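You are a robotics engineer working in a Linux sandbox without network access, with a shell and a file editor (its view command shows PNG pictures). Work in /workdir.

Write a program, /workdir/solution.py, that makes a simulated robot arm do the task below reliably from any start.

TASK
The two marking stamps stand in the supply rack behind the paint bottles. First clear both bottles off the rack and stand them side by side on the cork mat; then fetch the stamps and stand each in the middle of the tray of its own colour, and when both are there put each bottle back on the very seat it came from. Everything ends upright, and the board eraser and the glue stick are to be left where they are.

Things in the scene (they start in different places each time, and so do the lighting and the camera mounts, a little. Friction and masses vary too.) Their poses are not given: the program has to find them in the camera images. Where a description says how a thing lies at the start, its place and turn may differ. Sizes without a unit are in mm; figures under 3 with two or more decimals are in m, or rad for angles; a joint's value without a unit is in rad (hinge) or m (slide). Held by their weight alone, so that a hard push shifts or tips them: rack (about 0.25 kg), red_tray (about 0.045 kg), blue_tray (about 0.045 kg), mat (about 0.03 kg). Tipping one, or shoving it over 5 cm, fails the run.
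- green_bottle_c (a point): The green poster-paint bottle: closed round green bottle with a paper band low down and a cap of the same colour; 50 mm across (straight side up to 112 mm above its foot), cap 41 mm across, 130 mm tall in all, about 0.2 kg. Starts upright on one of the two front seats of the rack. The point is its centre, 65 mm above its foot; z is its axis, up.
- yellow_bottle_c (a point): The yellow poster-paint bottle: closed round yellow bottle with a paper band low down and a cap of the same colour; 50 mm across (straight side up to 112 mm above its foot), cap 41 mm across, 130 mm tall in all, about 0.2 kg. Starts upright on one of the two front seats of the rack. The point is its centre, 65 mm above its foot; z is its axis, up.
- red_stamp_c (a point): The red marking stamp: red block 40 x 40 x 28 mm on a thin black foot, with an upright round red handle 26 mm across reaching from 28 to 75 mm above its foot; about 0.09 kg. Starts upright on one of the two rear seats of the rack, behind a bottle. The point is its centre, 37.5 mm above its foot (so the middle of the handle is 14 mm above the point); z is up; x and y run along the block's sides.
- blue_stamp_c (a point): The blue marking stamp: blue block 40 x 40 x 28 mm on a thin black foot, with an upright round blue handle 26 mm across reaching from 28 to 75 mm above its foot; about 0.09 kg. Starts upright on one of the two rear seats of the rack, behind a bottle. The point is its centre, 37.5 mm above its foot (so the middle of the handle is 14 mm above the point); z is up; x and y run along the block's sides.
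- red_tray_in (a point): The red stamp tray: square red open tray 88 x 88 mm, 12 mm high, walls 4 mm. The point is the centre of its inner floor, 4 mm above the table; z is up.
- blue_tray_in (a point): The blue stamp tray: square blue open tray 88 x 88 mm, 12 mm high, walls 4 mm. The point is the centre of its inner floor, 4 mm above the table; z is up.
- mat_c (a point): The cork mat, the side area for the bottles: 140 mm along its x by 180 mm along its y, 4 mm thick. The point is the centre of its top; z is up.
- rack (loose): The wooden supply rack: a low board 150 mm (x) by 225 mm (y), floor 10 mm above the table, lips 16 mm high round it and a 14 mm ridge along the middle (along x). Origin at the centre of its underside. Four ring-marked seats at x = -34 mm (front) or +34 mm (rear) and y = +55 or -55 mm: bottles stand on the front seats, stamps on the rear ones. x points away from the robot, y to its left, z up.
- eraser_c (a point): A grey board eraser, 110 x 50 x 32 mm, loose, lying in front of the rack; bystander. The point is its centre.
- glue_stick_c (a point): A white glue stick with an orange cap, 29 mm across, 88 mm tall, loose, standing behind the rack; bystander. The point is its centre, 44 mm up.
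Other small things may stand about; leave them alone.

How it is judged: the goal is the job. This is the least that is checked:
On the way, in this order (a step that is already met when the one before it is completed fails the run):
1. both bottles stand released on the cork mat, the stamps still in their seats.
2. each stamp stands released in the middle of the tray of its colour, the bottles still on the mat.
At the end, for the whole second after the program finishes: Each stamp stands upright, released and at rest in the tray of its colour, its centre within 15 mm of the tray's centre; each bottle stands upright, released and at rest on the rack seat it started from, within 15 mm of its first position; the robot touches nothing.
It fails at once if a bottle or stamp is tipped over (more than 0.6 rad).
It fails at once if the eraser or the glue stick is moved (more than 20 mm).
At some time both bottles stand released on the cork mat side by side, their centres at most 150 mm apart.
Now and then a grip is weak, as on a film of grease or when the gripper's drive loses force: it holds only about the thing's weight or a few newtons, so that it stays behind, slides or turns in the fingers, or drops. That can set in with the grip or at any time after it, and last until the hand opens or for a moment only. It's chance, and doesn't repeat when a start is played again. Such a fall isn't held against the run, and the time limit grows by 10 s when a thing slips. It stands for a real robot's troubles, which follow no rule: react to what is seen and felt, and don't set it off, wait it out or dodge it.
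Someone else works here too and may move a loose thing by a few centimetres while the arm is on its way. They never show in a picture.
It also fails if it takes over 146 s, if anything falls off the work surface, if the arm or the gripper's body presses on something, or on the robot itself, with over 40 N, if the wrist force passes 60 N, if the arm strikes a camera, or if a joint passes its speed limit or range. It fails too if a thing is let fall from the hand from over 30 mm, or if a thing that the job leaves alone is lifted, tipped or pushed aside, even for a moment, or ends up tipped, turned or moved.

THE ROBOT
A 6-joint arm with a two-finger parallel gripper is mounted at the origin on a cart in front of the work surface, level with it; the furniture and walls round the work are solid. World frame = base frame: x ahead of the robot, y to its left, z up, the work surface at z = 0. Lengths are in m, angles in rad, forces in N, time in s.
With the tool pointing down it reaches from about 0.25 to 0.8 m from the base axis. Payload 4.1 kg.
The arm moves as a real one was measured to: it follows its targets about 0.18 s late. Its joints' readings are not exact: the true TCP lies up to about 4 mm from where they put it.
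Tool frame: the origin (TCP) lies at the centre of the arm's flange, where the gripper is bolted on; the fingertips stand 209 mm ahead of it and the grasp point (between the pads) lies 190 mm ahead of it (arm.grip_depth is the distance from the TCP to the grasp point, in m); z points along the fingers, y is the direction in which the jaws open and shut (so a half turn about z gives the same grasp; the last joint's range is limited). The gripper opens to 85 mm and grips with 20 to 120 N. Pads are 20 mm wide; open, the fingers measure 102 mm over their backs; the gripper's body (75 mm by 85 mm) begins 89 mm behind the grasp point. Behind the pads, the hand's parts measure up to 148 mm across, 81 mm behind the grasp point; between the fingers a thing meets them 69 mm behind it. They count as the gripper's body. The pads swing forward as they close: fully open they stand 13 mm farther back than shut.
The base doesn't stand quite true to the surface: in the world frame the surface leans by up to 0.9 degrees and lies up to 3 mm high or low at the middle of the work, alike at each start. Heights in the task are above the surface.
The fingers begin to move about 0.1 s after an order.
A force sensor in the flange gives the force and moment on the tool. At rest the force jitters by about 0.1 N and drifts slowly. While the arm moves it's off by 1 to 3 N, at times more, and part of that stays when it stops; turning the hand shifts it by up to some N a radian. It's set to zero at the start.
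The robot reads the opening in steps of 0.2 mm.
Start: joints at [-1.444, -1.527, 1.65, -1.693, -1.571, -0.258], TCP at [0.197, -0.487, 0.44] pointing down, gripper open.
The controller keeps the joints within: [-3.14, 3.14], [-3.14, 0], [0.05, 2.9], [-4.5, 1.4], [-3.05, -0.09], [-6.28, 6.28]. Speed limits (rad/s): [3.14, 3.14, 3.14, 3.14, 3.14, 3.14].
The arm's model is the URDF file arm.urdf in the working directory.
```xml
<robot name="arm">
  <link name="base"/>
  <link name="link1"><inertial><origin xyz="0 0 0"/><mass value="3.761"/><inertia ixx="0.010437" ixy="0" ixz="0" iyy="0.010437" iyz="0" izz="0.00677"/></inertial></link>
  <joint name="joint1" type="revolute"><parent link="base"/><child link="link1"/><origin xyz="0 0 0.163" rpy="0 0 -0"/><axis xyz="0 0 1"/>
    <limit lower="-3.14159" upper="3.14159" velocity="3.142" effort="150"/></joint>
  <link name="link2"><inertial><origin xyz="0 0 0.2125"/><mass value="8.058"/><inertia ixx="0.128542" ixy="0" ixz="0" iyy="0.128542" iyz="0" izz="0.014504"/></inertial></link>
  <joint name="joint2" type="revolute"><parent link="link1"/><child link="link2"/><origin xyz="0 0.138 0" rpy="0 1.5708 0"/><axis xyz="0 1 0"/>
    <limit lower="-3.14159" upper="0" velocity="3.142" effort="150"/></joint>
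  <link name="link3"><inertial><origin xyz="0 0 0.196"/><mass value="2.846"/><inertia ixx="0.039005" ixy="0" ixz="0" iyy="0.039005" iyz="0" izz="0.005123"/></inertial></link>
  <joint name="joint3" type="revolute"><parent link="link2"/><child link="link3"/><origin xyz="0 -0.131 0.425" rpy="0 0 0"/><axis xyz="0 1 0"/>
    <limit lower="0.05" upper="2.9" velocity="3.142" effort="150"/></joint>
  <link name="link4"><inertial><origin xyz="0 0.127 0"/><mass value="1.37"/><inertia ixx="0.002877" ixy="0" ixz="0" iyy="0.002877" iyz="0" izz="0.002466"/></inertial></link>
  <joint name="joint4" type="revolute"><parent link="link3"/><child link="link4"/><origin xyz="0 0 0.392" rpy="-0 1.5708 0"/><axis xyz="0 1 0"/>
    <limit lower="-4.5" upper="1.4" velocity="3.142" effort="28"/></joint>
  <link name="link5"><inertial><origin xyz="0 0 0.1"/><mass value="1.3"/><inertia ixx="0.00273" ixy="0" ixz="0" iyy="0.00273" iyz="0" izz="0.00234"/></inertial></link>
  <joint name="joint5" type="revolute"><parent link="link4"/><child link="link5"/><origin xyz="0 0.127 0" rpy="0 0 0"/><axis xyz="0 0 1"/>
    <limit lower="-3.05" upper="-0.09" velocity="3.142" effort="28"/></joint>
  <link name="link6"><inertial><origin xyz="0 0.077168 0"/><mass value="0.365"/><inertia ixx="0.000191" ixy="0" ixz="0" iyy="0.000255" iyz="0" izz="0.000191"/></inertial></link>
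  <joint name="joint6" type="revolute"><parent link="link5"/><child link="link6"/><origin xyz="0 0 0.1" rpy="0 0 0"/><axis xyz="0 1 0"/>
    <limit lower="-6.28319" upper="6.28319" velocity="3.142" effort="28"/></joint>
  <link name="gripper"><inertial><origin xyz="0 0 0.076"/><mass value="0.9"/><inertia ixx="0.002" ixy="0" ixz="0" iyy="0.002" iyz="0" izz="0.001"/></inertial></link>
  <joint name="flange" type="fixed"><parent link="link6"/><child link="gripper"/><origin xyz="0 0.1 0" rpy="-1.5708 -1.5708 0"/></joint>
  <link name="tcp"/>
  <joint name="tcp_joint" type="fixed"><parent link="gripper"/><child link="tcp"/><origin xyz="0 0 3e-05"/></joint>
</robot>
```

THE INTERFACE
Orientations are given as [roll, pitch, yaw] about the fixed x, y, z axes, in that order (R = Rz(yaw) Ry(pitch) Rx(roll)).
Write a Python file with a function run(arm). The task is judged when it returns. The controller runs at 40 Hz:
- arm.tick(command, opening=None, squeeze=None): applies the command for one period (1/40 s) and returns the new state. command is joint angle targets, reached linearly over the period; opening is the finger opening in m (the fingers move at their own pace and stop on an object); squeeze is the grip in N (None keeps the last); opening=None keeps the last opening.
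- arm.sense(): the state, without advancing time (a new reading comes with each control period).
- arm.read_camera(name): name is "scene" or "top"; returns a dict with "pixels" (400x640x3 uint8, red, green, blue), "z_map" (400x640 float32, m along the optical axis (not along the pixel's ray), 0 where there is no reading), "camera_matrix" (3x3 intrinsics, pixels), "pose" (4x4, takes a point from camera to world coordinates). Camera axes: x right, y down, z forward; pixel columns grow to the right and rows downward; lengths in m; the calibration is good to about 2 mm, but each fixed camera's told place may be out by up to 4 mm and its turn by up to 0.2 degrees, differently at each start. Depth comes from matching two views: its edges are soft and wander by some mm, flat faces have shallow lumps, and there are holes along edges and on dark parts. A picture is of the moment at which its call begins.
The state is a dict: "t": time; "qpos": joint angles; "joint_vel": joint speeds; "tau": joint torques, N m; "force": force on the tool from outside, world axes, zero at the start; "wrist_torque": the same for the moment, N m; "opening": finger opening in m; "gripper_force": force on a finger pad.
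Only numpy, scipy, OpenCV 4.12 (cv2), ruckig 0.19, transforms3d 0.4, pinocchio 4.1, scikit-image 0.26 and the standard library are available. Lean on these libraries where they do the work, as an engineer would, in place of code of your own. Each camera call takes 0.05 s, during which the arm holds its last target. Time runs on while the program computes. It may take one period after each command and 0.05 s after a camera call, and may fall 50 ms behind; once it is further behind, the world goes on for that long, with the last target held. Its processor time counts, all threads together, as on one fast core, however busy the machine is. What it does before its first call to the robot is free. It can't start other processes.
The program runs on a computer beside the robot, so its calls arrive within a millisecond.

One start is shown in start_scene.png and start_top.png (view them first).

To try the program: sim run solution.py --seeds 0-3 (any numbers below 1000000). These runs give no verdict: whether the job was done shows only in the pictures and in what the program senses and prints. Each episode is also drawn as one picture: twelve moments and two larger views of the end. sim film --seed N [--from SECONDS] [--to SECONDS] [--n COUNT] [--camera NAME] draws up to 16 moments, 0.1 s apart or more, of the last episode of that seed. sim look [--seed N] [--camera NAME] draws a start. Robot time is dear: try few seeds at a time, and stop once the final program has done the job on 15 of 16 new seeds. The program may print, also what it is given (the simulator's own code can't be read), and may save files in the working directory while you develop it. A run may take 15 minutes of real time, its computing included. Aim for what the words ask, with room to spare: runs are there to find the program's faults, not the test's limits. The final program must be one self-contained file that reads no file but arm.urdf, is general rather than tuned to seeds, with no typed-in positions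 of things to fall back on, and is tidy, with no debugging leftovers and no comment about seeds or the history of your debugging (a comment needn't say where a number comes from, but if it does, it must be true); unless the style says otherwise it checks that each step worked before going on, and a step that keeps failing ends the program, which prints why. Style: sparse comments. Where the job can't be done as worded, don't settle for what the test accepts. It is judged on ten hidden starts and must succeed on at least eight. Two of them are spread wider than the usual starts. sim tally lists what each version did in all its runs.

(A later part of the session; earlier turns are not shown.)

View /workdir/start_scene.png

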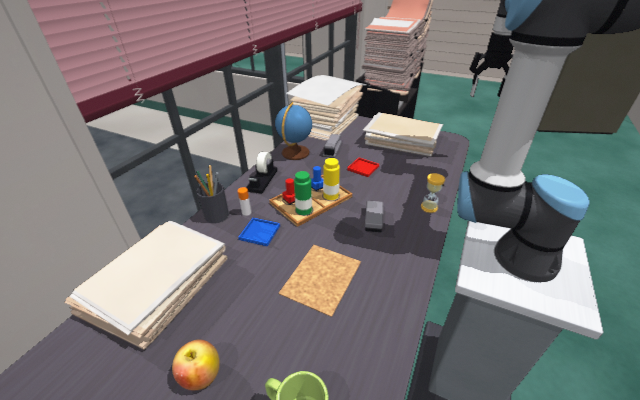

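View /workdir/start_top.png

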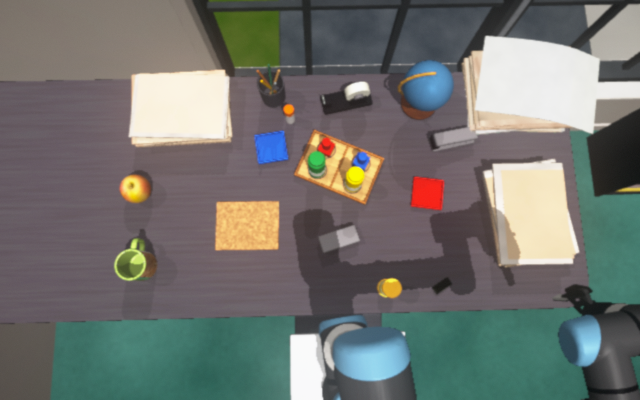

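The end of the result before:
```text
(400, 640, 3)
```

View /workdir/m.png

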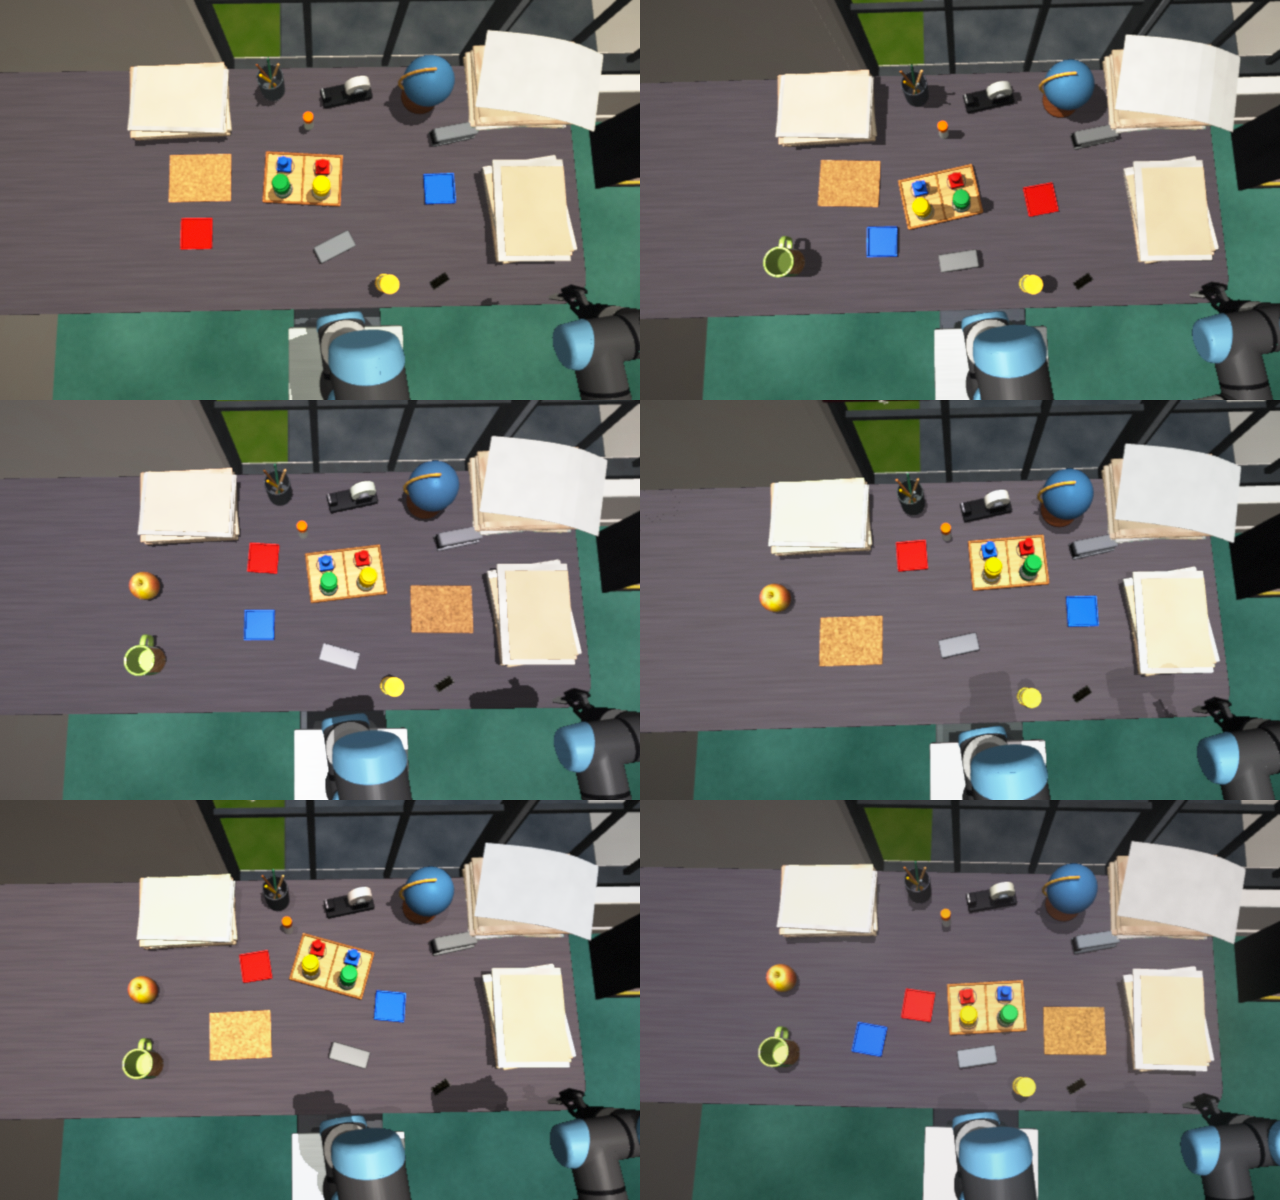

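```bash
cd /workdir; mkdir -p data; cat > cap.py <<'E'
import numpy as np, pickle, os
def run(arm):
    s=arm.sense(); print(s, arm.grip_depth, [a for a in dir(arm) if a[0]!='_'])
    fr=[(n,arm.read_camera(n)) for n in ['top','scene']*3]
    k=len(os.listdir('data'))
    import time
    pickle.dump(fr,open(f'data/c_{time.time_ns()}.pkl','wb'))
    print(fr[0][1]['pose'],fr[1][1]['pose'],fr[0][1]['camera_matrix'],fr[1][1]['camera_matrix'])
E
time sim run cap.py --seeds 0-7 | cut -c1-400 | head -80; ls data pics
```

```text
seed 0: ran (1.6 s)
  peaks (forces smoothed over 0.04 s; joint_speed as a share of its limit): {'wrist_N': 0.03, 'joint_speed': 0.0}
  printed:
    {'t': 0.0, 'qpos': array([-1.444116, -1.527108,  1.649628, -1.6932  , -1.5708  , -0.258132]), 'joint_vel': array([ 0.00125293, -0.00065941, -0.00312745, -0.00024146, -0.00215716,
           -0.0001144 ]), 'tau': array([ 2.19073938e-01, -2.51771524e+01, -2.29388276e+01, -2.52230871e+00,
            4.07479424e-03,  4.59958490e-03]), 'force': array([0., 0., 0.]), 'wrist_torque': array([-4.64449485e-05, -6.53495264e-04,  3.95306081e-04]), 'gripper_force': 0.0, 'opening': 0.08541} 0.1897 ['MotionError', 'grip_depth', 'read_camera', 'sense', 'tick']
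    [[ 0.00401467 -0.9843264   0.17631057  0.31387493]
     [-0.99989524 -0.00640336 -0.01298132  0.0993131 ]
     [ 0.01390683 -0.17623998 -0.98424899  1.36552276]
     [ 0.          0.          0.          1.        ]] [[-0.92610401 -0.21347844  0.31106     0.22047839]
     [-0.3769248   0.5587375  -0.73874224  0.75095448]
     [-0.01609535 -0.80139838 -0.59791436  0.63441282]
     [ 0.          0.          0.          1.        ]] [[473.19777419   0.         322.24442015]
     [  0.         473.19777419 193.61915814]
     [  0.           0.           1.        ]] [[329.34830111   0.         323.81873549]
     [  0.         329.34830111 200.70006492]
     [  0.           0.           1.        ]]
seed 1: ran (1.6 s)
  peaks (forces smoothed over 0.04 s; joint_speed as a share of its limit): {'wrist_N': 0.03, 'joint_speed': 0.0}
  printed:
    {'t': 0.0, 'qpos': array([-1.444092, -1.527096,  1.649604, -1.693212, -1.5708  , -0.258096]), 'joint_vel': array([-0.00034102,  0.0004642 , -0.00278749,  0.00062192,  0.00227829,
            0.00189679]), 'tau': array([ 2.21596486e-01, -2.51924063e+01, -2.29330703e+01, -2.52058120e+00,
            1.69291368e-02,  1.07791373e-02]), 'force': array([0., 0., 0.]), 'wrist_torque': array([0.00757438, 0.0050493 , 0.00285411]), 'gripper_force': 0.0, 'opening': 0.08541} 0.1897 ['MotionError', 'grip_depth', 'read_camera', 'sense', 'tick']
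    [[-0.01918126 -0.98820837  0.15190885  0.31612604]
     [-0.99967917  0.01644218 -0.01926688  0.08783512]
     [ 0.01654198 -0.15222968 -0.9882067   1.36275937]
     [ 0.          0.          0.          1.        ]] [[-9.05339672e-01 -2.57323600e-01  3.37852991e-01  2.35782151e-01]
     [-4.24687222e-01  5.46835214e-01 -7.21534485e-01  7.68806519e-01]
     [ 9.17937976e-04 -7.96715642e-01 -6.04353658e-01  6.38800345e-01]
     [ 0.00000000e+00  0.00000000e+00  0.00000000e+00  1.00000000e+00]] [[473.19777419   0.         322.24442015]
     [  0.         473.19777419 193.61915814]
     [  0.           0.           1.        ]] [[329.34830111   0.         323.81873549]
     [  0.         329.34830111 200.70006492]
     [  0.           0.           1.        ]]
seed 2: ran (1.6 s)
  peaks (forces smoothed over 0.04 s; joint_speed as a share of its limit): {'wrist_N': 0.03, 'joint_speed': 0.0}
  printed:
    {'t': 0.0, 'qpos': array([-1.44408 , -1.527096,  1.649616, -1.6932  , -1.570812, -0.258084]), 'joint_vel': array([-0.00062845, -0.0009749 ,  0.00064657,  0.00154949,  0.00116142,
           -0.00180926]), 'tau': array([ 2.19115727e-01, -2.52026601e+01, -2.29392822e+01, -2.52254061e+00,
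            5.13030820e-03, -8.43269804e-03]), 'force': array([0., 0., 0.]), 'wrist_torque': array([-0.00011628,  0.00110039,  0.0008298 ]), 'gripper_force': 0.0, 'opening': 0.08541} 0.1897 ['MotionError', 'grip_depth', 'read_camera', 'sense', 'tick']
    [[-0.02873949 -0.98487724  0.17085335  0.30063215]
     [-0.99957832  0.02760648 -0.00900406  0.08157254]
     [ 0.00415124 -0.17104008 -0.98525533  1.38946007]
     [ 0.          0.          0.          1.        ]] [[-0.91065055 -0.25511515  0.3250105   0.21644935]
     [-0.41312098  0.54920263 -0.7264348   0.74916432]
     [ 0.0068279  -0.79579691 -0.60552511  0.64500724]
     [ 0.          0.          0.          1.        ]] [[473.19777419   0.         322.24442015]
     [  0.         473.19777419 193.61915814]
     [  0.           0.           1.        ]] [[329.34830111   0.         323.81873549]
     [  0.         329.34830111 200.70006492]
     [  0.           0.           1.        ]]
seed 3: ran (1.6 s)
  peaks (forces smoothed over 0.04 s; joint_speed as a share of its limit): {'wrist_N': 0.03, 'joint_speed': 0.0}
  printed:
    {'t': 0.0, 'qpos': array([-1.444092, -1.527096,  1.649592, -1.6932  , -1.570776, -0.258096]), 'joint_vel': array([-0.00100805,  0.00120954, -0.00056694,  0.00200831, -0.00069058,
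           -0.00126797]), 'tau': array([ 2.09379719e-01, -2.52198875e+01, -2.29419029e+01, -2.50949010e+00,
            1.06195563e-02, -1.72158605e-03]), 'force': array([0., 0., 0.]), 'wrist_torque': array([-0.00596289,  0.00093395,  0.00454566]), 'gripper_force': 0.0, 'opening': 0.08541} 0.1897 ['MotionError', 'grip_depth', 'read_camera', 'sense', 'tick']
    [[-0.01243397 -0.98718876  0.1590715   0.31611737]
     [-0.99990704  0.01138519 -0.00750281  0.08096859]
     [ 0.00559563 -0.15915    -0.98723856  1.38481278]
     [ 0.          0.          0.          1.        ]] [[-0.90542437 -0.27230353  0.32566472  0.22534966]
     [-0.42393573  0.54020112 -0.7269534   0.76043525]
     [ 0.02202753 -0.79626223 -0.60455045  0.64900178]
     [ 0.          0.          0.          1.        ]] [[473.19777419   0.         322.24442015]
     [  0.         473.19777419 193.61915814]
     [  0.           0.           1.        ]] [[329.34830111   0.         323.81873549]
     [  0.         329.34830111 200.70006492]
     [  0.           0.           1.        ]]
seed 4: ran (1.6 s)
  peaks (forces smoothed over 0.04 s; joint_speed as a share of its limit): {'wrist_N': 0.03, 'joint_speed': 0.0}
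  printed:
    {'t': 0.0, 'qpos': array([-1.444092, -1.527096,  1.649604, -1.693188, -1.570788, -0.258096]), 'joint_vel': array([-0.00015161,  0.0006037 , -0.00147481, -0.00031102, -0.00129909,
            0.00043389]), 'tau': array([ 2.17087063e-01, -2.52116856e+01, -2.29419550e+01, -2.51792760e+00,
           -5.27277502e-03, -6.41898093e-03]), 'force': array([0., 0., 0.]), 'wrist_torque': array([ 0.00105777, -0.00197838,  0.00925786]), 'gripper_force': 0.0, 'opening': 0.08541} 0.1897 ['MotionError', 'grip_depth', 'read_camera', 'sense', 'tick']
    [[-0.03123818 -0.98353323  0.17800722  0.31790716]
     [-0.99939784  0.02804407 -0.02043228  0.08630336]
     [ 0.01510378 -0.1785383  -0.98381703  1.36024946]
     [ 0.          0.          0.          1.        ]] [[-0.91115873 -0.25849515  0.32088943  0.23204697]
     [-0.41192933  0.55215015 -0.72487546  0.77196213]
     [ 0.01019764 -0.79266038 -0.60957816  0.65862921]
data:
c_1799217262750711606.pkl
c_1799217262966817082.pkl
c_1799217263029644972.pkl
c_1799217263605510397.pkl
c_1799217272350878081.pkl
c_1799217272974406299.pkl
c_1799217273148738837.pkl
c_1799217275525283699.pkl

pics:
look_1.png
look_2.png
look_3.png
look_4.png
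look_5.png
look_6.png

real	0m21.482s
user	0m0.037s
sys	0m0.006s
```

```bash
cd /workdir; cat > an.py <<'E'
import pickle,glob,numpy as np,cv2
def cloud(f):
    K=f['camera_matrix'];z=f['z_map'];v,u=np.mgrid[:400,:640]
    P=np.dstack([(u-K[0,2])/K[0,0]*z,(v-K[1,2])/K[1,1]*z,z])
    return P@f['pose'][:3,:3].T+f['pose'][:3,3]
F=[pickle.load(open(p,'rb')) for p in sorted(glob.glob('data/c_*'))]
if __name__=='__main__':
  rows=[]
  for n,(a,b,c,d) in ((0,(200,100,480,280)),(1,(200,130,480,310))):
    f=F[0][n][1];P=cloud(f)
    h=cv2.applyColorMap(np.clip((P[...,2]+.02)/.17*255,0,255).astype('u1'),cv2.COLORMAP_TURBO);h[f['z_map']==0]=0
    r=np.hstack([f['pixels'][b:d,a:c,::-1],h[b:d,a:c]]);rows.append(cv2.resize(r,None,fx=3,fy=3,interpolation=0))
    g=F[0][n+2][1];ok=(g['z_map']>0)&(f['z_map']>0)
    print('temporal',np.percentile(abs(g['z_map']-f['z_map'])[ok],[50,90]),np.std(g['pixels'].astype(float)-f['pixels']))
  cv2.imwrite('m.png',np.vstack(rows))
  for fr in F:
    for n in (0,1):
      P=cloud(fr[n][1]).reshape(-1,3);m=(P[:,0]>.25)&(P[:,0]<.8)&(abs(P[:,1])<.45)&(abs(P[:,2])<.02);Q=P[m]
      k=np.ones(len(Q),bool)
      for i in range(6):
        A=np.c_[Q[:,0]-.5,Q[:,1],np.ones(len(Q))];c=np.linalg.lstsq(A[k],Q[k,2],rcond=None)[0];r=Q[:,2]-A@c;k=abs(r)<2*r[k].std()+.0005
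      print(n,c.round(4),r[k].std().round(4),end=' | ')
    print()
E
python an.py
```

View /workdir/m.png

```text
temporal [0.0035069  0.01052508] 1.0488048862358004
temporal [0.00192538 0.01017861] 1.0836338713232403
0 [ 0.     -0.0148  0.0024] 0.0029 | 1 [ 0.003  -0.0144  0.0016] 0.0015 | 
0 [-0.0003 -0.0092 -0.0001] 0.0029 | 1 [ 0.0028 -0.0076 -0.0044] 0.0017 | 
0 [ 0.0012 -0.0091  0.003 ] 0.003 | 1 [ 0.0025 -0.0074 -0.0055] 0.0017 | 
0 [ 0.0015 -0.0104  0.0028] 0.0029 | 1 [-0.0009 -0.0069  0.0016] 0.0016 | 
0 [ 0.0001 -0.0113 -0.0073] 0.0029 | 1 [-0.0003 -0.0113  0.0011] 0.0017 | 
0 [-0.0008 -0.0101 -0.0057] 0.0031 | 1 [ 0.0001 -0.012   0.0016] 0.0018 | 
0 [ 0.0005 -0.0132  0.0012] 0.003 | 1 [ 0.0019 -0.0128  0.0024] 0.0015 | 
0 [ 0.0031 -0.0098  0.0017] 0.0028 | 1 [ 0.0001 -0.0103 -0.0036] 0.0017 |
```

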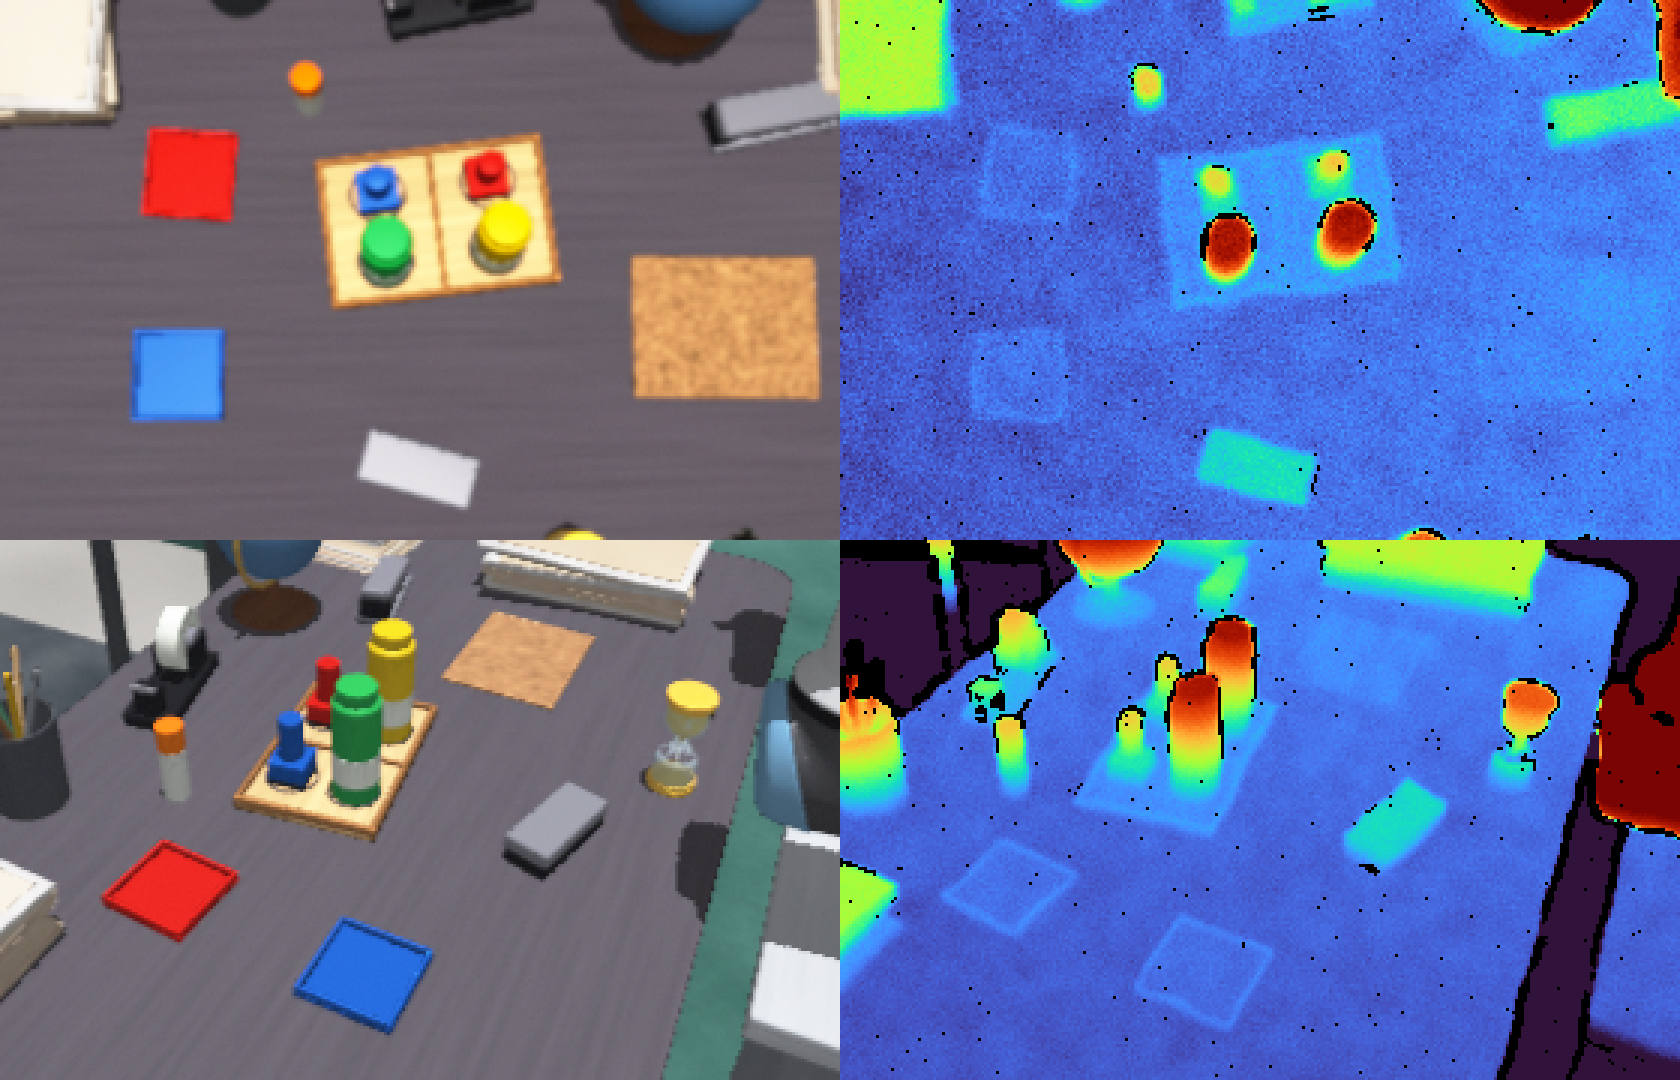

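```bash
cd /workdir; cat > an2.py <<'E'
from an import *
rows=[]
for fr in F:
  r=[]
  for n in (0,1):
    f=fr[n][1];P=cloud(f);hsv=cv2.cvtColor(f['pixels'].astype('f4')/255,cv2.COLOR_RGB2HSV)
    g=(hsv[...,0]>110)&(hsv[...,0]<160)&(hsv[...,1]>.5)&(P[...,2]>.1)&(P[...,2]<.16)&(P[...,0]>.3)&(P[...,0]<.8)&(f['z_map']>0)
    v,u=np.nonzero(g);v=int(np.median(v));u=int(np.median(u))
    r.append(cv2.resize(f['pixels'][v-45:v+55,u-70:u+70,::-1],None,fx=3,fy=3,interpolation=0))
    m=(P[...,0]>.3)&(P[...,0]<.75)&(abs(P[...,1])<.42)&(hsv[...,1]>.25)&(P[...,2]<.16)&(f['z_map']>0)
    r[-1]=r[-1]
    globals().setdefault('S',[]).append(np.c_[hsv[m],P[m][:,2]])
  rows.append(np.hstack(r))
cv2.imwrite('m.png',np.vstack([np.hstack(rows[i:i+2]) for i in range(0,8,2)]))
S=np.vstack(S);im=[]
for k in (S[:,3]<.022,S[:,3]>.05):
  h=np.histogram2d(S[k,1],(S[k,0]+30)%360,bins=(50,360),range=((0,1),(0,360)))[0]
  im.append(cv2.resize(cv2.applyColorMap((np.log1p(h)*35).clip(0,255).astype('u1'),cv2.COLORMAP_TURBO),None,fx=4,fy=6,interpolation=0))
im=np.vstack(im)
for d in range(-30,330,15): cv2.putText(im,str(d),((d+30)*4,20),0,.45,(255,255,255));cv2.line(im,((d+30)*4,25),((d+30)*4,60),(255,255,255))
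cv2.imwrite('m2.png',im)
E
python an2.py
```

View /workdir/m.png

View /workdir/m2.png

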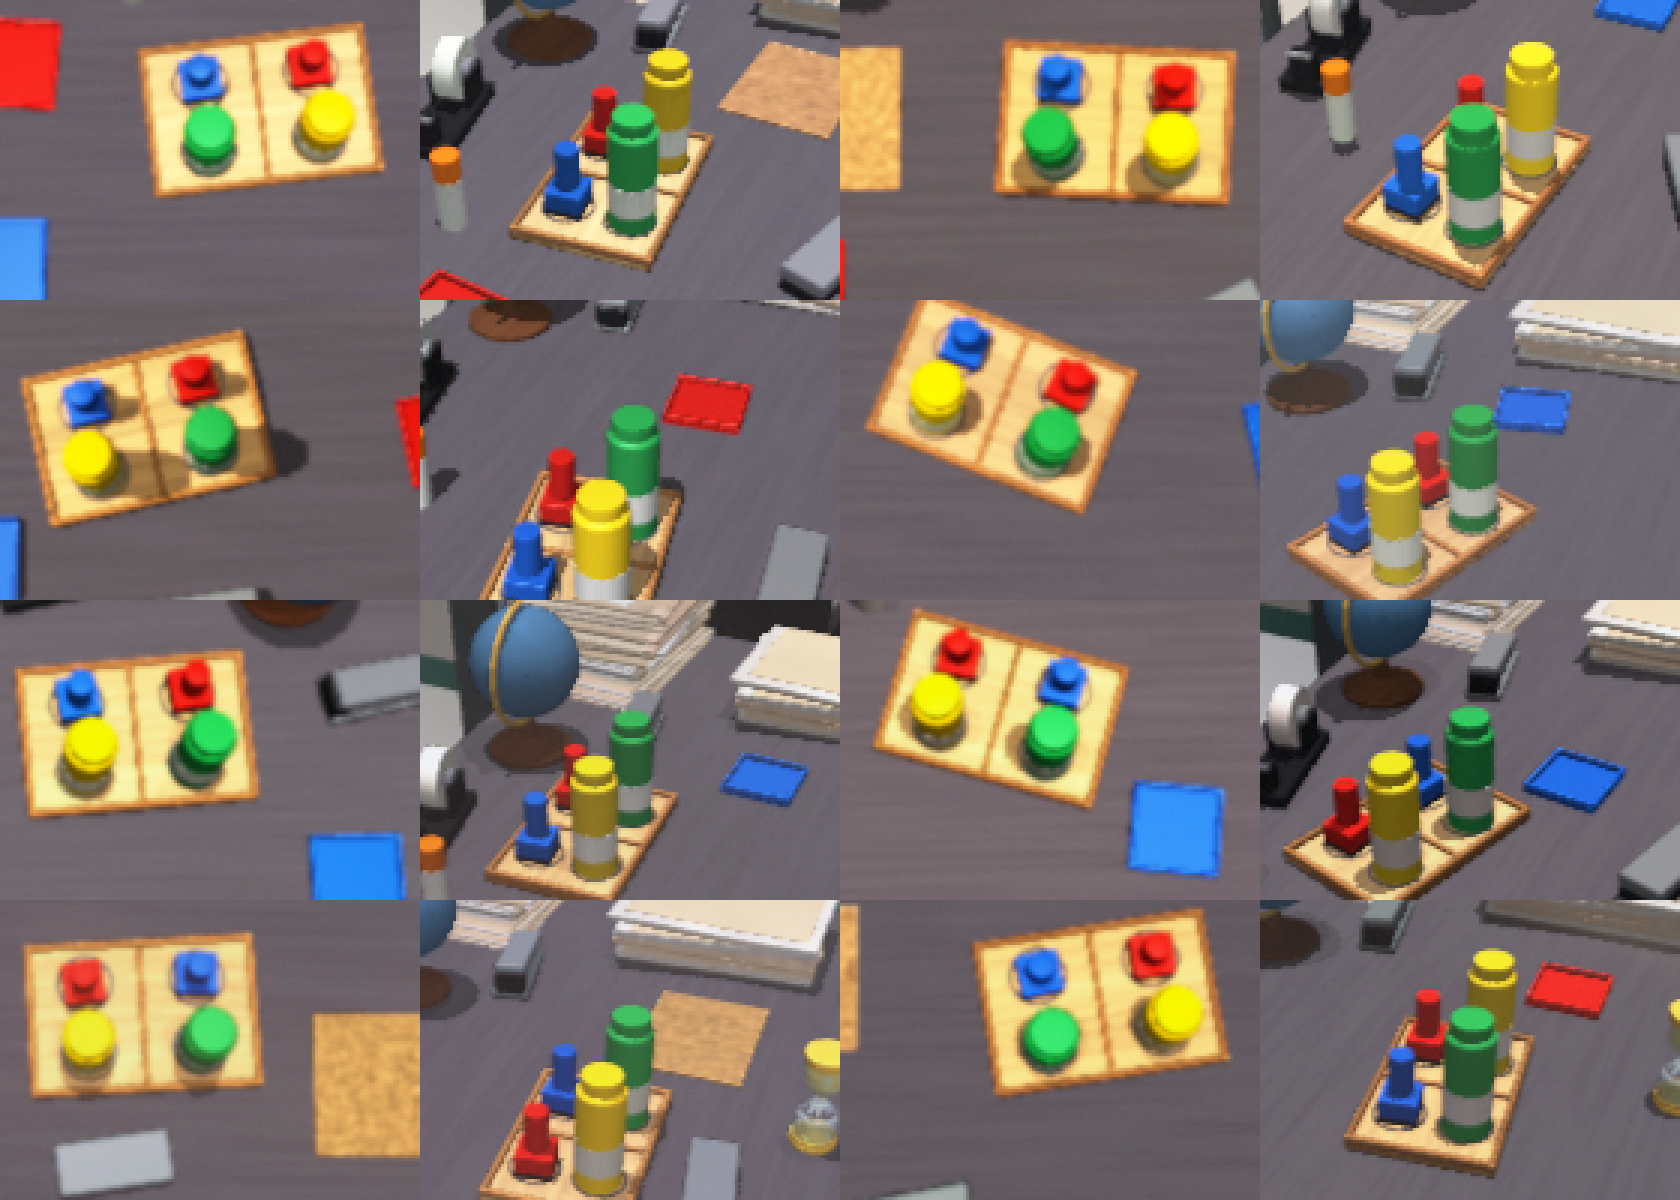

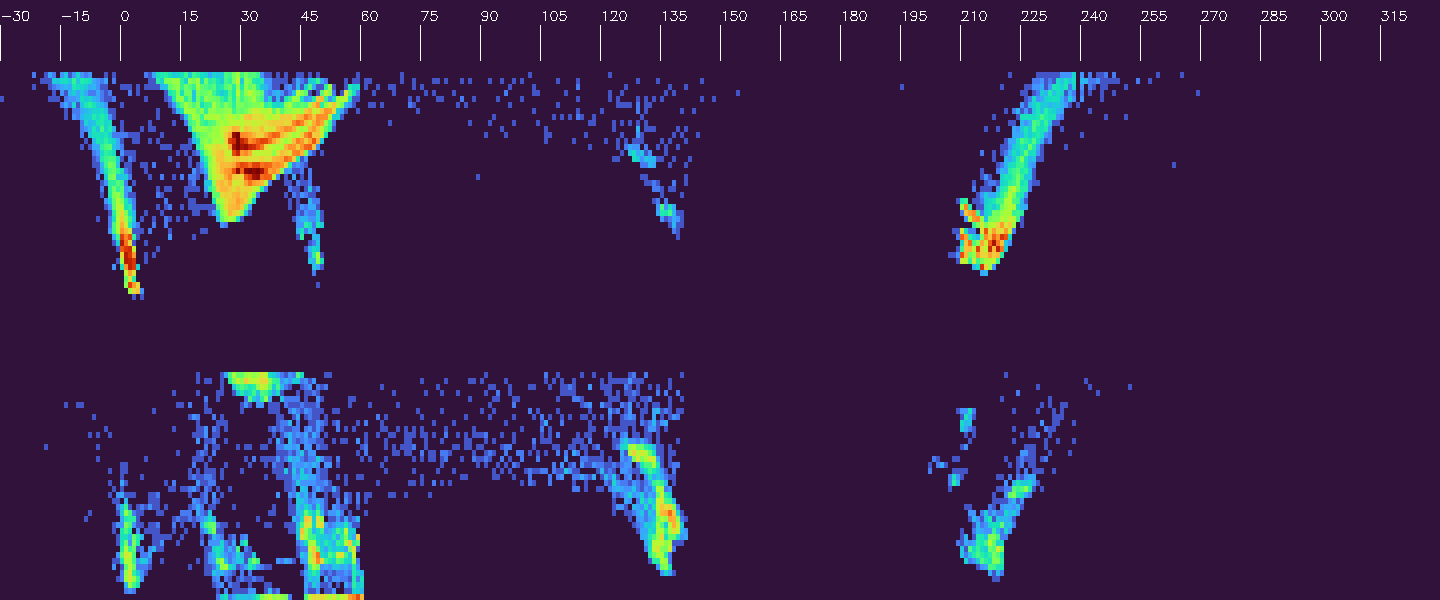

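```bash
cd /workdir; cat > p1.py <<'E'
"""Clear the bottles to the mat, stand the stamps in their trays, put the bottles back.

Things are located by fitting their known outlines to both cameras. All poses are in the table
frame (z = 0 on the surface); a thing's origin is its foot, the hand's is its grasp point.
"""
from dataclasses import dataclass
from itertools import product

import cv2
import numpy as np
import pinocchio as pin
from scipy import ndimage, optimize, special

cv2.setNumThreads(1)

DT = 1 / 40
X, Y, Z = np.eye(3)
WORK_CENTRE = np.array([0.5, 0.0, 0.0])
REACH = (0.24, 0.82)
LOW = 0.02  # depth tells a standing thing from a flat one above this height

# hue from, hue to (degrees), least saturation
COLOURS = {"red": (-14, 10, 0.55), "yellow": (42, 68, 0.6), "green": (95, 155, 0.36),
           "blue": (200, 236, 0.52), "wood": (13, 60, 0.27)}


class Failure(Exception):
    pass


# ---------------------------------------------------------------- geometry

def pose(position, rotation=np.eye(3)):
    T = np.eye(4)
    T[:3, :3], T[:3, 3] = rotation, position
    return T


def turn(axis, angle):
    return pin.exp3(np.asarray(axis, float) * angle)


def moved(T, offset):
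    return pose(T[:3, 3] + offset, T[:3, :3])


def apply(T, points):
    return points @ T[:3, :3].T + T[:3, 3]


def tilt_of(T):
    return np.arccos(np.clip(T[2, 2], -1, 1))


def gap(A, B):
    return np.linalg.norm(A[:2, 3] - B[:2, 3])


def righting(axis):
    """The least rotation that takes the unit vector to the vertical."""
    normal = np.cross(axis, Z)
    sine = np.linalg.norm(normal)
    return turn(normal / max(sine, 1e-9), np.arctan2(sine, axis[2]))


def cylinder(diameter, bottom, top):
    angles = np.linspace(0, 2 * np.pi, 20, endpoint=False)
    return np.array([[diameter / 2 * np.cos(a), diameter / 2 * np.sin(a), z]
                     for a, z in product(angles, (bottom, top))])


def box(length, width, bottom, top):
    return np.array(list(product((-length / 2, length / 2), (-width / 2, width / 2), (bottom, top))))


@dataclass(eq=False)
class Thing:
    name: str
    colour: str
    parts: list  # convex pieces that show the colour
    plain: list  # convex pieces that may not
    height: float
    floor: float = 0.0  # height at which other things stand on it
    width: float = 0.0  # across the jaws
    grip_height: float = 0.0
    radius: float = 0.0
    round: bool = False
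    T: np.ndarray = None

    @property
    def flat(self):
        return self.floor > 0

    @property
    def vertices(self):
        return np.vstack(self.parts + self.plain)

    def covers(self, point, margin=0.0):
        local = apply(np.linalg.inv(self.T), point)
        return np.all(np.abs(local[..., :2]) < self.parts[0].max(0)[:2] + margin, axis=-1)


def bottle(colour):
    return Thing(f"{colour} bottle", colour, [cylinder(0.05, 0.056, 0.112), cylinder(0.041, 0.11, 0.13)],
                 [cylinder(0.05, 0, 0.056)], 0.13, width=0.05, grip_height=0.082, radius=0.025, round=True)


def stamp(colour):
    return Thing(f"{colour} stamp", colour, [box(0.04, 0.04, 0.003, 0.028), cylinder(0.026, 0.028, 0.075)],
                 [box(0.04, 0.04, 0, 0.003)], 0.075, width=0.026, grip_height=0.056, radius=0.02)


def slab(name, colour, length, width, height, floor):
    return Thing(name, colour, [box(length, width, 0, height)], [], height, floor=floor)


# ---------------------------------------------------------------- vision

def grow(mask, pixels):
    return cv2.dilate(mask.astype(np.uint8), np.ones((2 * pixels + 1,) * 2, np.uint8)) > 0


class View:
    """One picture, with its points in the table frame."""

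    def __init__(self, shot, to_table):
        self.K = np.asarray(shot["camera_matrix"], float)
        self.T = to_table @ shot["pose"]
        self.from_table = np.linalg.inv(self.T)
        self.depth = shot["z_map"]
        self.valid = self.depth > 0
        v, u = np.indices(self.depth.shape, dtype=np.float32)
        to_ray = (self.T[:3, :3] @ np.linalg.inv(self.K)).astype(np.float32)
        self.rays = cv2.transform(np.dstack([u, v, np.ones_like(u)]), to_ray)
        self.points = self.rays * self.depth[..., None] + self.T[:3, 3].astype(np.float32)
        self.height = cv2.medianBlur(np.ascontiguousarray(self.points[..., 2]), 3)
        self.hsv = cv2.cvtColor(shot["pixels"].astype(np.float32) / 255, cv2.COLOR_RGB2HSV)

    def project(self, points):
        p = apply(self.from_table, points) @ self.K.T
        return p[..., :2] / p[..., 2:]

    def coloured(self, colour, window=np.s_[:, :]):
        low, high, saturation = COLOURS[colour]
        h, s, v = np.moveaxis(self.hsv[window], -1, 0)
        return ((h - low) % 360 < high - low) & (s > saturation) & (v > 0.12)

    def outline(self, parts, T):
        mask = np.zeros(self.depth.shape, np.uint8)
        for part in parts:
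            hull = cv2.convexHull(np.round(self.project(apply(T, part)) * 16).astype(np.int32))
            cv2.fillConvexPoly(mask, hull, 1, shift=4)
        return mask > 0

    def in_reach(self):
        radius = np.hypot(self.points[..., 0], self.points[..., 1])
        return self.valid & (radius > REACH[0]) & (radius < REACH[1]) & (self.points[..., 0] > 0.15)

    def surface(self):
        """The frame that lies in the work surface as this picture shows it."""
        p = self.points[self.in_reach() & (self.hsv[..., 1] < 0.25)][::3] - WORK_CENTRE
        p = p[(np.abs(p[:, 2]) < 0.025) & (np.abs(p[:, 1]) < 0.45)]
        A, keep = np.c_[p[:, :2], np.ones(len(p))], np.ones(len(p), bool)
        for _ in range(6):
            plane = np.linalg.lstsq(A[keep], p[keep, 2], rcond=None)[0]
            error = p[:, 2] - A @ plane
            keep = np.abs(error) < 2.5 * error[keep].std()
        return plane

    def blobs(self, colour, low, high):
        mask = self.coloured(colour) & self.in_reach() & (self.height > low) & (self.height < high)
        labels, count = ndimage.label(grow(mask, 1))
        labels, points = labels[mask], self.points[mask]
        return [points[labels == k] for k in np.flatnonzero(np.bincount(labels, minlength=count + 1) >= 15)]


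def surface_frame(plane):
    normal = np.array([-plane[0], -plane[1], 1])
    R = righting(normal / np.linalg.norm(normal)).T
    return pose(WORK_CENTRE + plane[2] * Z - R @ WORK_CENTRE, R)


class Evidence:
    """The pixels round a thing's expected place: +1 on it, -1 off it, 0 where the view is blocked."""

    def __init__(self, view, thing, T, reach, ignore=()):
        self.view, self.thing = view, thing
        corners = apply(T, thing.vertices)[:, None] + box(2, 2, -1, 1) * (reach + 0.015)
        uv = view.project(corners.reshape(-1, 3))
        size = view.depth.shape[::-1]
        self.start = np.clip(uv.min(0), 0, np.subtract(size, 2)).astype(int)
        stop = np.clip(uv.max(0), self.start + 2, size).astype(int)
        self.window = w = np.s_[self.start[1]:stop[1], self.start[0]:stop[0]]
        on, hole, height = view.coloured(thing.colour, w), ~view.valid[w], view.height[w]
        if thing.flat:
            blocked = grow(height > thing.height + 0.012, 1)
            on &= ~blocked
        else:
            on &= (height > LOW) | hole
            centre = apply(T, thing.height / 2 * Z)
            blocked = ~on & (hole | (view.depth[w] < apply(view.from_table, centre)[2] - 0.015))
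            blocked = grow(cv2.medianBlur(blocked.astype(np.uint8), 3), 1) & ~on
        for other in ignore:
            blocked |= grow(view.outline(other.parts + other.plain, other.T)[w], 1)
        self.sign = np.where(blocked, 0, np.where(on, 1, -1)).astype(np.float32)

    def shown_parts(self, T):
        parts = [apply(T, part) for part in self.thing.parts]
        if not self.thing.flat:
            for part in parts:
                part[:, 2] = np.maximum(part[:, 2], LOW)
        return parts

    def masks(self, T):
        inside = self.view.outline(self.shown_parts(T), np.eye(4))[self.window]
        plain = grow(self.view.outline(self.thing.plain, T)[self.window], 1) & ~inside
        return inside, plain

    def shift_scores(self, T, shifts):
        inside, _ = self.masks(T)
        if not inside.any():
            return np.zeros(len(shifts))
        v, u = np.nonzero(inside)
        kernel = inside[v.min():v.max() + 1, u.min():u.max() + 1].astype(np.float32)
        score = cv2.filter2D(self.sign, -1, kernel, anchor=(0, 0), borderType=cv2.BORDER_CONSTANT)
        centre = apply(T, self.thing.height * 0.6 * Z)
        uv = self.view.project(centre + shifts) - self.view.project(centre) + [u.min(), v.min()]
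        return ndimage.map_coordinates(score, uv.T[::-1], order=1)

    def edge_band(self, T, width):
        inside, plain = self.masks(T)
        band = grow(inside, width) & grow(~inside, width) & ~plain & (self.sign != 0)
        return np.argwhere(band)[:, ::-1] + self.start, self.sign[band] > 0

    def distance(self, T, pixels):
        """Signed distance of pixels from the outline, negative inside."""
        distances = []
        for part in self.shown_parts(T):
            uv = self.view.project(part)
            hull = uv[cv2.convexHull(uv.astype(np.float32), returnPoints=False)[:, 0]]
            edges = np.roll(hull, -1, 0) - hull
            normals = edges[:, ::-1] * [1, -1] / (np.linalg.norm(edges, axis=1, keepdims=True) + 1e-12)
            distances.append((pixels @ normals.T - (normals * hull).sum(1)).max(1))
        return np.min(distances, axis=0)

    def agreement(self, T):
        """Pixel counts: confirming, contradicting, and in the whole outline."""
        inside, plain = self.masks(T)
        core, rim = ~grow(~inside, 1), grow(inside, 4) & ~grow(inside, 1) & ~plain
        on, off = self.sign > 0, self.sign < 0
        return (inside & on).sum(), (core & off).sum() + (rim & on).sum(), max(inside.sum(), 1)


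@dataclass
class Fit:
    T: np.ndarray
    seen: float  # share of the outline confirmed, in the better view
    misfit: float  # contradicting pixels per confirming one

    @property
    def good(self):
        return self.seen > 0.25 and self.misfit < 0.15

    @property
    def score(self):
        return min(self.seen, 0.5) - self.misfit


def fit(views, thing, T, slides, turns, reach, pivot=None, ignore=()):
    """Fit the outline, free to slide along and turn about the given axes, within reach of T."""
    evidence = [Evidence(view, thing, T, reach, ignore) for view in views]
    slides, turns = np.reshape(slides, (-1, 3)), np.reshape(turns, (-1, 3))
    pivot = thing.height / 2 * Z if pivot is None else pivot
    if reach > 0:
        steps = np.arange(-round(reach / 0.003), round(reach / 0.003) + 1) * 0.003
        shifts = np.array(list(product(steps, steps))) @ slides[:2]
        scores = sum(e.shift_scores(T, shifts) for e in evidence)
        T = moved(T, shifts[np.argmax(scores - 200 * np.linalg.norm(shifts, axis=1))])

    def varied(p):
        R = pin.exp3(p[len(slides):] @ turns * 0.02) @ T[:3, :3]
        return pose(apply(T, pivot) + p[:len(slides)] @ slides * 0.001 - R @ pivot, R)

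    def residuals(p, bands, softness):
        trial = varied(p)
        return np.concatenate([special.expit(-e.distance(trial, pixels) / softness) - on
                               for e, (pixels, on) in zip(evidence, bands)] + [0.05 * p])

    for width, softness in ((6, 1.0), (3, 0.5)):
        bands = [e.edge_band(T, width) for e in evidence]
        result = optimize.least_squares(residuals, np.zeros(len(slides) + len(turns)), method="lm",
                                        args=(bands, softness), ftol=1e-3, max_nfev=60)
        T = varied(result.x)
    counts = np.array([e.agreement(T) for e in evidence])
    return Fit(T, (counts[:, 0] / counts[:, 2]).max(), counts[:, 1].sum() / max(counts[:, 0].sum(), 1))


def fit_standing(views, thing, T, reach, ignore=()):
    return fit(views, thing, T, [X, Y], [] if thing.round else [Z], reach, ignore=ignore)


class Scene:
    """What is known of the things on the table, kept up to date from the cameras."""

    CAMERAS = ("top", "scene")

    def __init__(self, arm):
        self.arm = arm
        self.bottles = [bottle("green"), bottle("yellow")]
        self.stamps = [stamp("red"), stamp("blue")]
        self.trays = {c: slab(f"{c} tray", c, 0.088, 0.088, 0.012, 0.004) for c in ("red", "blue")}
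        self.rack = slab("rack", "wood", 0.15, 0.225, 0.016, 0.01)
        self.mat = slab("mat", "wood", 0.14, 0.18, 0.004, 0.004)
        self.items = self.bottles + self.stamps
        self.supports = [self.rack, self.mat, *self.trays.values()]

    def look(self):
        shots = [self.arm.read_camera(name) for name in self.CAMERAS]
        self.views = [View(shot, T) for shot, T in zip(shots, self.to_table)]

    def survey(self):
        self.to_table = [np.eye(4)] * 2
        self.look()
        planes = [view.surface() for view in self.views]
        self.table = surface_frame(np.mean(planes, axis=0))
        self.to_table = [np.linalg.inv(surface_frame(plane)) for plane in planes]
        self.look()
        self.find_items()
        self.find_rack()
        for thing in self.supports[1:]:
            self.find_flat(thing)
        self.register_cameras()

    def choose(self, thing, fits):
        best = max(fits, key=lambda f: f.score, default=None)
        if best is None or best.seen < 0.4 or best.misfit > 0.3:
            raise Failure(f"cannot find the {thing.name}")
        thing.T = best.T

    def find_items(self):
        top, floor = self.views[0], self.rack.floor
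        for thing in self.items:
            crown = floor + thing.height
            places = [np.median(blob, axis=0) for blob in top.blobs(thing.colour, crown - 0.03, crown + 0.015)]
            guesses = [pose([x, y, floor], turn(Z, yaw))
                       for (x, y, _), yaw in product(places, [0] if thing.round else [-0.4, 0.4])]
            if thing is not self.items[0]:
                guesses = [T for T in guesses if gap(T, self.items[0].T) < 0.17]
            self.choose(thing, [fit_standing([top], thing, T, 0.012) for T in guesses])

    def find_rack(self):
        front, rear = (np.mean([t.T[:3, 3] for t in row], axis=0) for row in (self.bottles, self.stamps))
        yaw = np.arctan2(*(rear - front)[1::-1])
        guess = pose((front + rear) / 2 * [1, 1, 0], turn(Z, yaw))
        self.choose(self.rack, [fit_standing(self.views[:1], self.rack, guess, 0.01)])

    def find_flat(self, thing):
        fits = []
        for blob in self.views[0].blobs(thing.colour, -0.015, LOW):
            blob = blob[~self.rack.covers(blob, 0.008)]
            if len(blob) < 200:
                continue
            (x, y), (length, width), degrees = cv2.minAreaRect(np.ascontiguousarray(blob[:, :2]))
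            yaw = np.radians(degrees) + (np.pi / 2 if length > width else 0)
            guess = pose([x, y, 0], turn(Z, yaw))
            fits.append(fit_standing(self.views[:1], thing, guess, 0.02, self.lookalikes(thing)))
        self.choose(thing, fits)

    def lookalikes(self, thing):
        return [s for s in self.supports
                if thing.flat and s is not thing and s.colour == thing.colour and s.T is not None]

    def register_cameras(self):
        """Share the cameras' disagreement about where things are between the two."""
        pairs = []
        for thing in self.items + self.supports:
            side = fit_standing(self.views[1:], thing, thing.T, 0.02, self.lookalikes(thing))
            if side.good and side.seen > 0.5:
                pairs.append((thing.T[:3, 3], side.T[:3, 3]))
        if len(pairs) < 2:
            raise Failure("the two cameras do not show the same things")
        above, side = np.array(pairs).transpose(1, 0, 2)
        offset = np.median(above - side, axis=0)
        print(((above-side)[:, :2]*1000).round(1).tolist())
        shifts = (-offset / 2, offset / 2)
        self.to_table = [moved(T, shift) for T, shift in zip(self.to_table, shifts)]
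        for thing in self.items + self.supports:
            thing.T = moved(thing.T, shifts[0])
        self.look()
        for thing in self.items + self.supports:
            self.track(thing, 0.0)

    def track(self, thing, reach=0.06):
        result = fit_standing(self.views, thing, thing.T, reach, self.lookalikes(thing))
        if result.good:
            thing.T = result.T
        return result
E
cat > t1.py <<'E'
from an import F
import p1,time,numpy as np,cv2
class A:
    def __init__(s,fr): s.fr=fr;s.i=0
    def read_camera(s,n):
        s.i+=1; return [f for k,f in s.fr if k==n][(s.i//2)%3]
def overlay(sc,things,k=3):
    out=[]
    for v in sc.views:
        im=cv2.resize((cv2.cvtColor(v.hsv,cv2.COLOR_HSV2BGR)*255).astype('u1'),None,fx=k,fy=k,interpolation=0)
        for t in things:
            for p in t.parts:
                h=cv2.convexHull(((v.project(p1.apply(t.T,p))+.5)*k-.5).round().astype('i4'));cv2.polylines(im,[h],1,(255,0,255),1)
        out.append(im)
    return out
if __name__=='__main__':
  for i,fr in enumerate(F):
    sc=p1.Scene(A(fr));t=time.time();sc.survey();print('t',round(time.time()-t,2))
    t=time.time()
    print([(f'{r.seen:.2f}/{r.misfit:.2f}') for r in map(sc.track,sc.items+sc.supports)],round(time.time()-t,2))
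    print([ (p1.apply(np.linalg.inv(sc.rack.T),t.T[:3,3])[:2]*1000).round(1).tolist() for t in sc.items])
    if i==0:
        a,b=overlay(sc,sc.items+sc.supports);cv2.imwrite('m.png',np.vstack([a[300:800,600:1500],b[400:950,600:1500]]))
E
OMP_NUM_THREADS=1 python t1.py
```

View /workdir/m.png

```text
[[-1.7, -4.9], [-1.8, -4.1], [-0.9, -7.2], [-4.5, -5.1], [-1.6, -4.4], [-1.5, -4.0], [-1.8, -4.5]]
t 0.49
['0.88/0.00', '0.85/0.00', '0.72/0.01', '0.80/0.02', '0.61/0.05', '1.00/0.00', '0.96/0.00', '0.93/0.00'] 0.13
[[-35.6, 54.2], [-34.7, -54.1], [33.2, -52.5], [32.0, 55.4]]
[[-5.7, 4.7], [-4.5, 5.0], [-6.2, 3.4], [-4.9, 4.3], [-5.3, 3.8], [-5.7, 4.7]]
t 0.49
['0.85/0.01', '0.95/0.00', '0.72/0.04', '0.77/0.03', '0.63/0.05', '1.00/0.00', '0.97/0.00', '0.94/0.00'] 0.16
[[-34.6, 55.7], [-33.9, -54.9], [32.8, -54.1], [34.5, 55.3]]
[[4.3, -5.0], [4.7, -3.5], [5.2, -5.7], [3.4, -5.9], [4.0, -3.4], [3.8, -4.0], [4.8, -4.1]]
t 0.46
['0.84/0.00', '0.89/0.00', '0.73/0.02', '0.79/0.01', '0.62/0.04', '1.00/0.00', '0.97/0.00', '0.97/0.00'] 0.14
[[-35.1, -56.2], [-33.1, 56.1], [32.4, -54.3], [33.6, 54.3]]
[[8.0, -2.3], [10.7, -4.2], [5.4, -2.7], [7.6, -2.9], [8.9, -0.8], [8.1, -1.5], [8.5, -3.4]]
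t 0.58
['0.84/0.00', '0.92/0.01', '0.78/0.00', '0.73/0.01', '0.63/0.04', '0.98/0.00', '0.97/0.00', '0.94/0.00'] 0.18
[[-33.6, -54.7], [-32.1, 57.0], [32.6, -55.9], [32.0, 52.8]]
[[-3.5, -3.2], [-2.8, 0.6], [-5.3, -3.8], [-1.8, 2.1], [-2.4, -0.2], [-6.2, -0.3]]
t 0.61
['0.82/0.00', '0.89/0.00', '0.77/0.00', '0.73/0.05', '0.59/0.03', '0.98/0.00', '0.96/0.00', '0.94/0.00'] 0.16
[[-33.8, -54.1], [-32.8, 54.3], [34.6, -55.4], [34.4, 55.5]]
[[-3.1, -1.1], [-2.1, -0.8], [-4.9, -2.4], [-7.3, -1.3], [-3.2, 0.0], [-2.9, -1.4], [-5.3, -2.0]]
t 0.58
['0.87/0.00', '0.88/0.00', '0.77/0.01', '0.71/0.02', '0.59/0.03', '1.00/0.00', '0.95/0.00', '0.95/0.00'] 0.18
[[-35.5, -56.7], [-35.3, 55.0], [31.9, 54.8], [33.7, -52.4]]
[[-1.6, -5.5], [-1.2, -2.5], [-1.4, -3.6], [1.0, -6.9], [-1.2, -4.0], [-2.3, -2.9], [-2.7, -2.1]]
t 0.59
['0.82/0.00', '0.90/0.00', '0.79/0.00', '0.68/0.05', '0.64/0.03', '0.99/0.00', '0.96/0.00', '0.94/0.00'] 0.17
[[-34.7, -55.1], [-31.3, 55.5], [31.8, 57.2], [34.3, -52.6]]
[[3.4, 1.4], [4.4, -1.5], [5.4, -0.4], [3.3, 0.9], [2.6, 0.8], [4.6, 1.2], [2.8, -0.1]]
t 0.67
['0.85/0.01', '0.90/0.01', '0.79/0.00', '0.75/0.03', '0.63/0.04', '1.00/0.00', '0.96/0.00', '0.97/0.00'] 0.18
[[-34.8, 56.6], [-32.3, -54.1], [33.1, -54.2], [32.5, 54.5]]
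```

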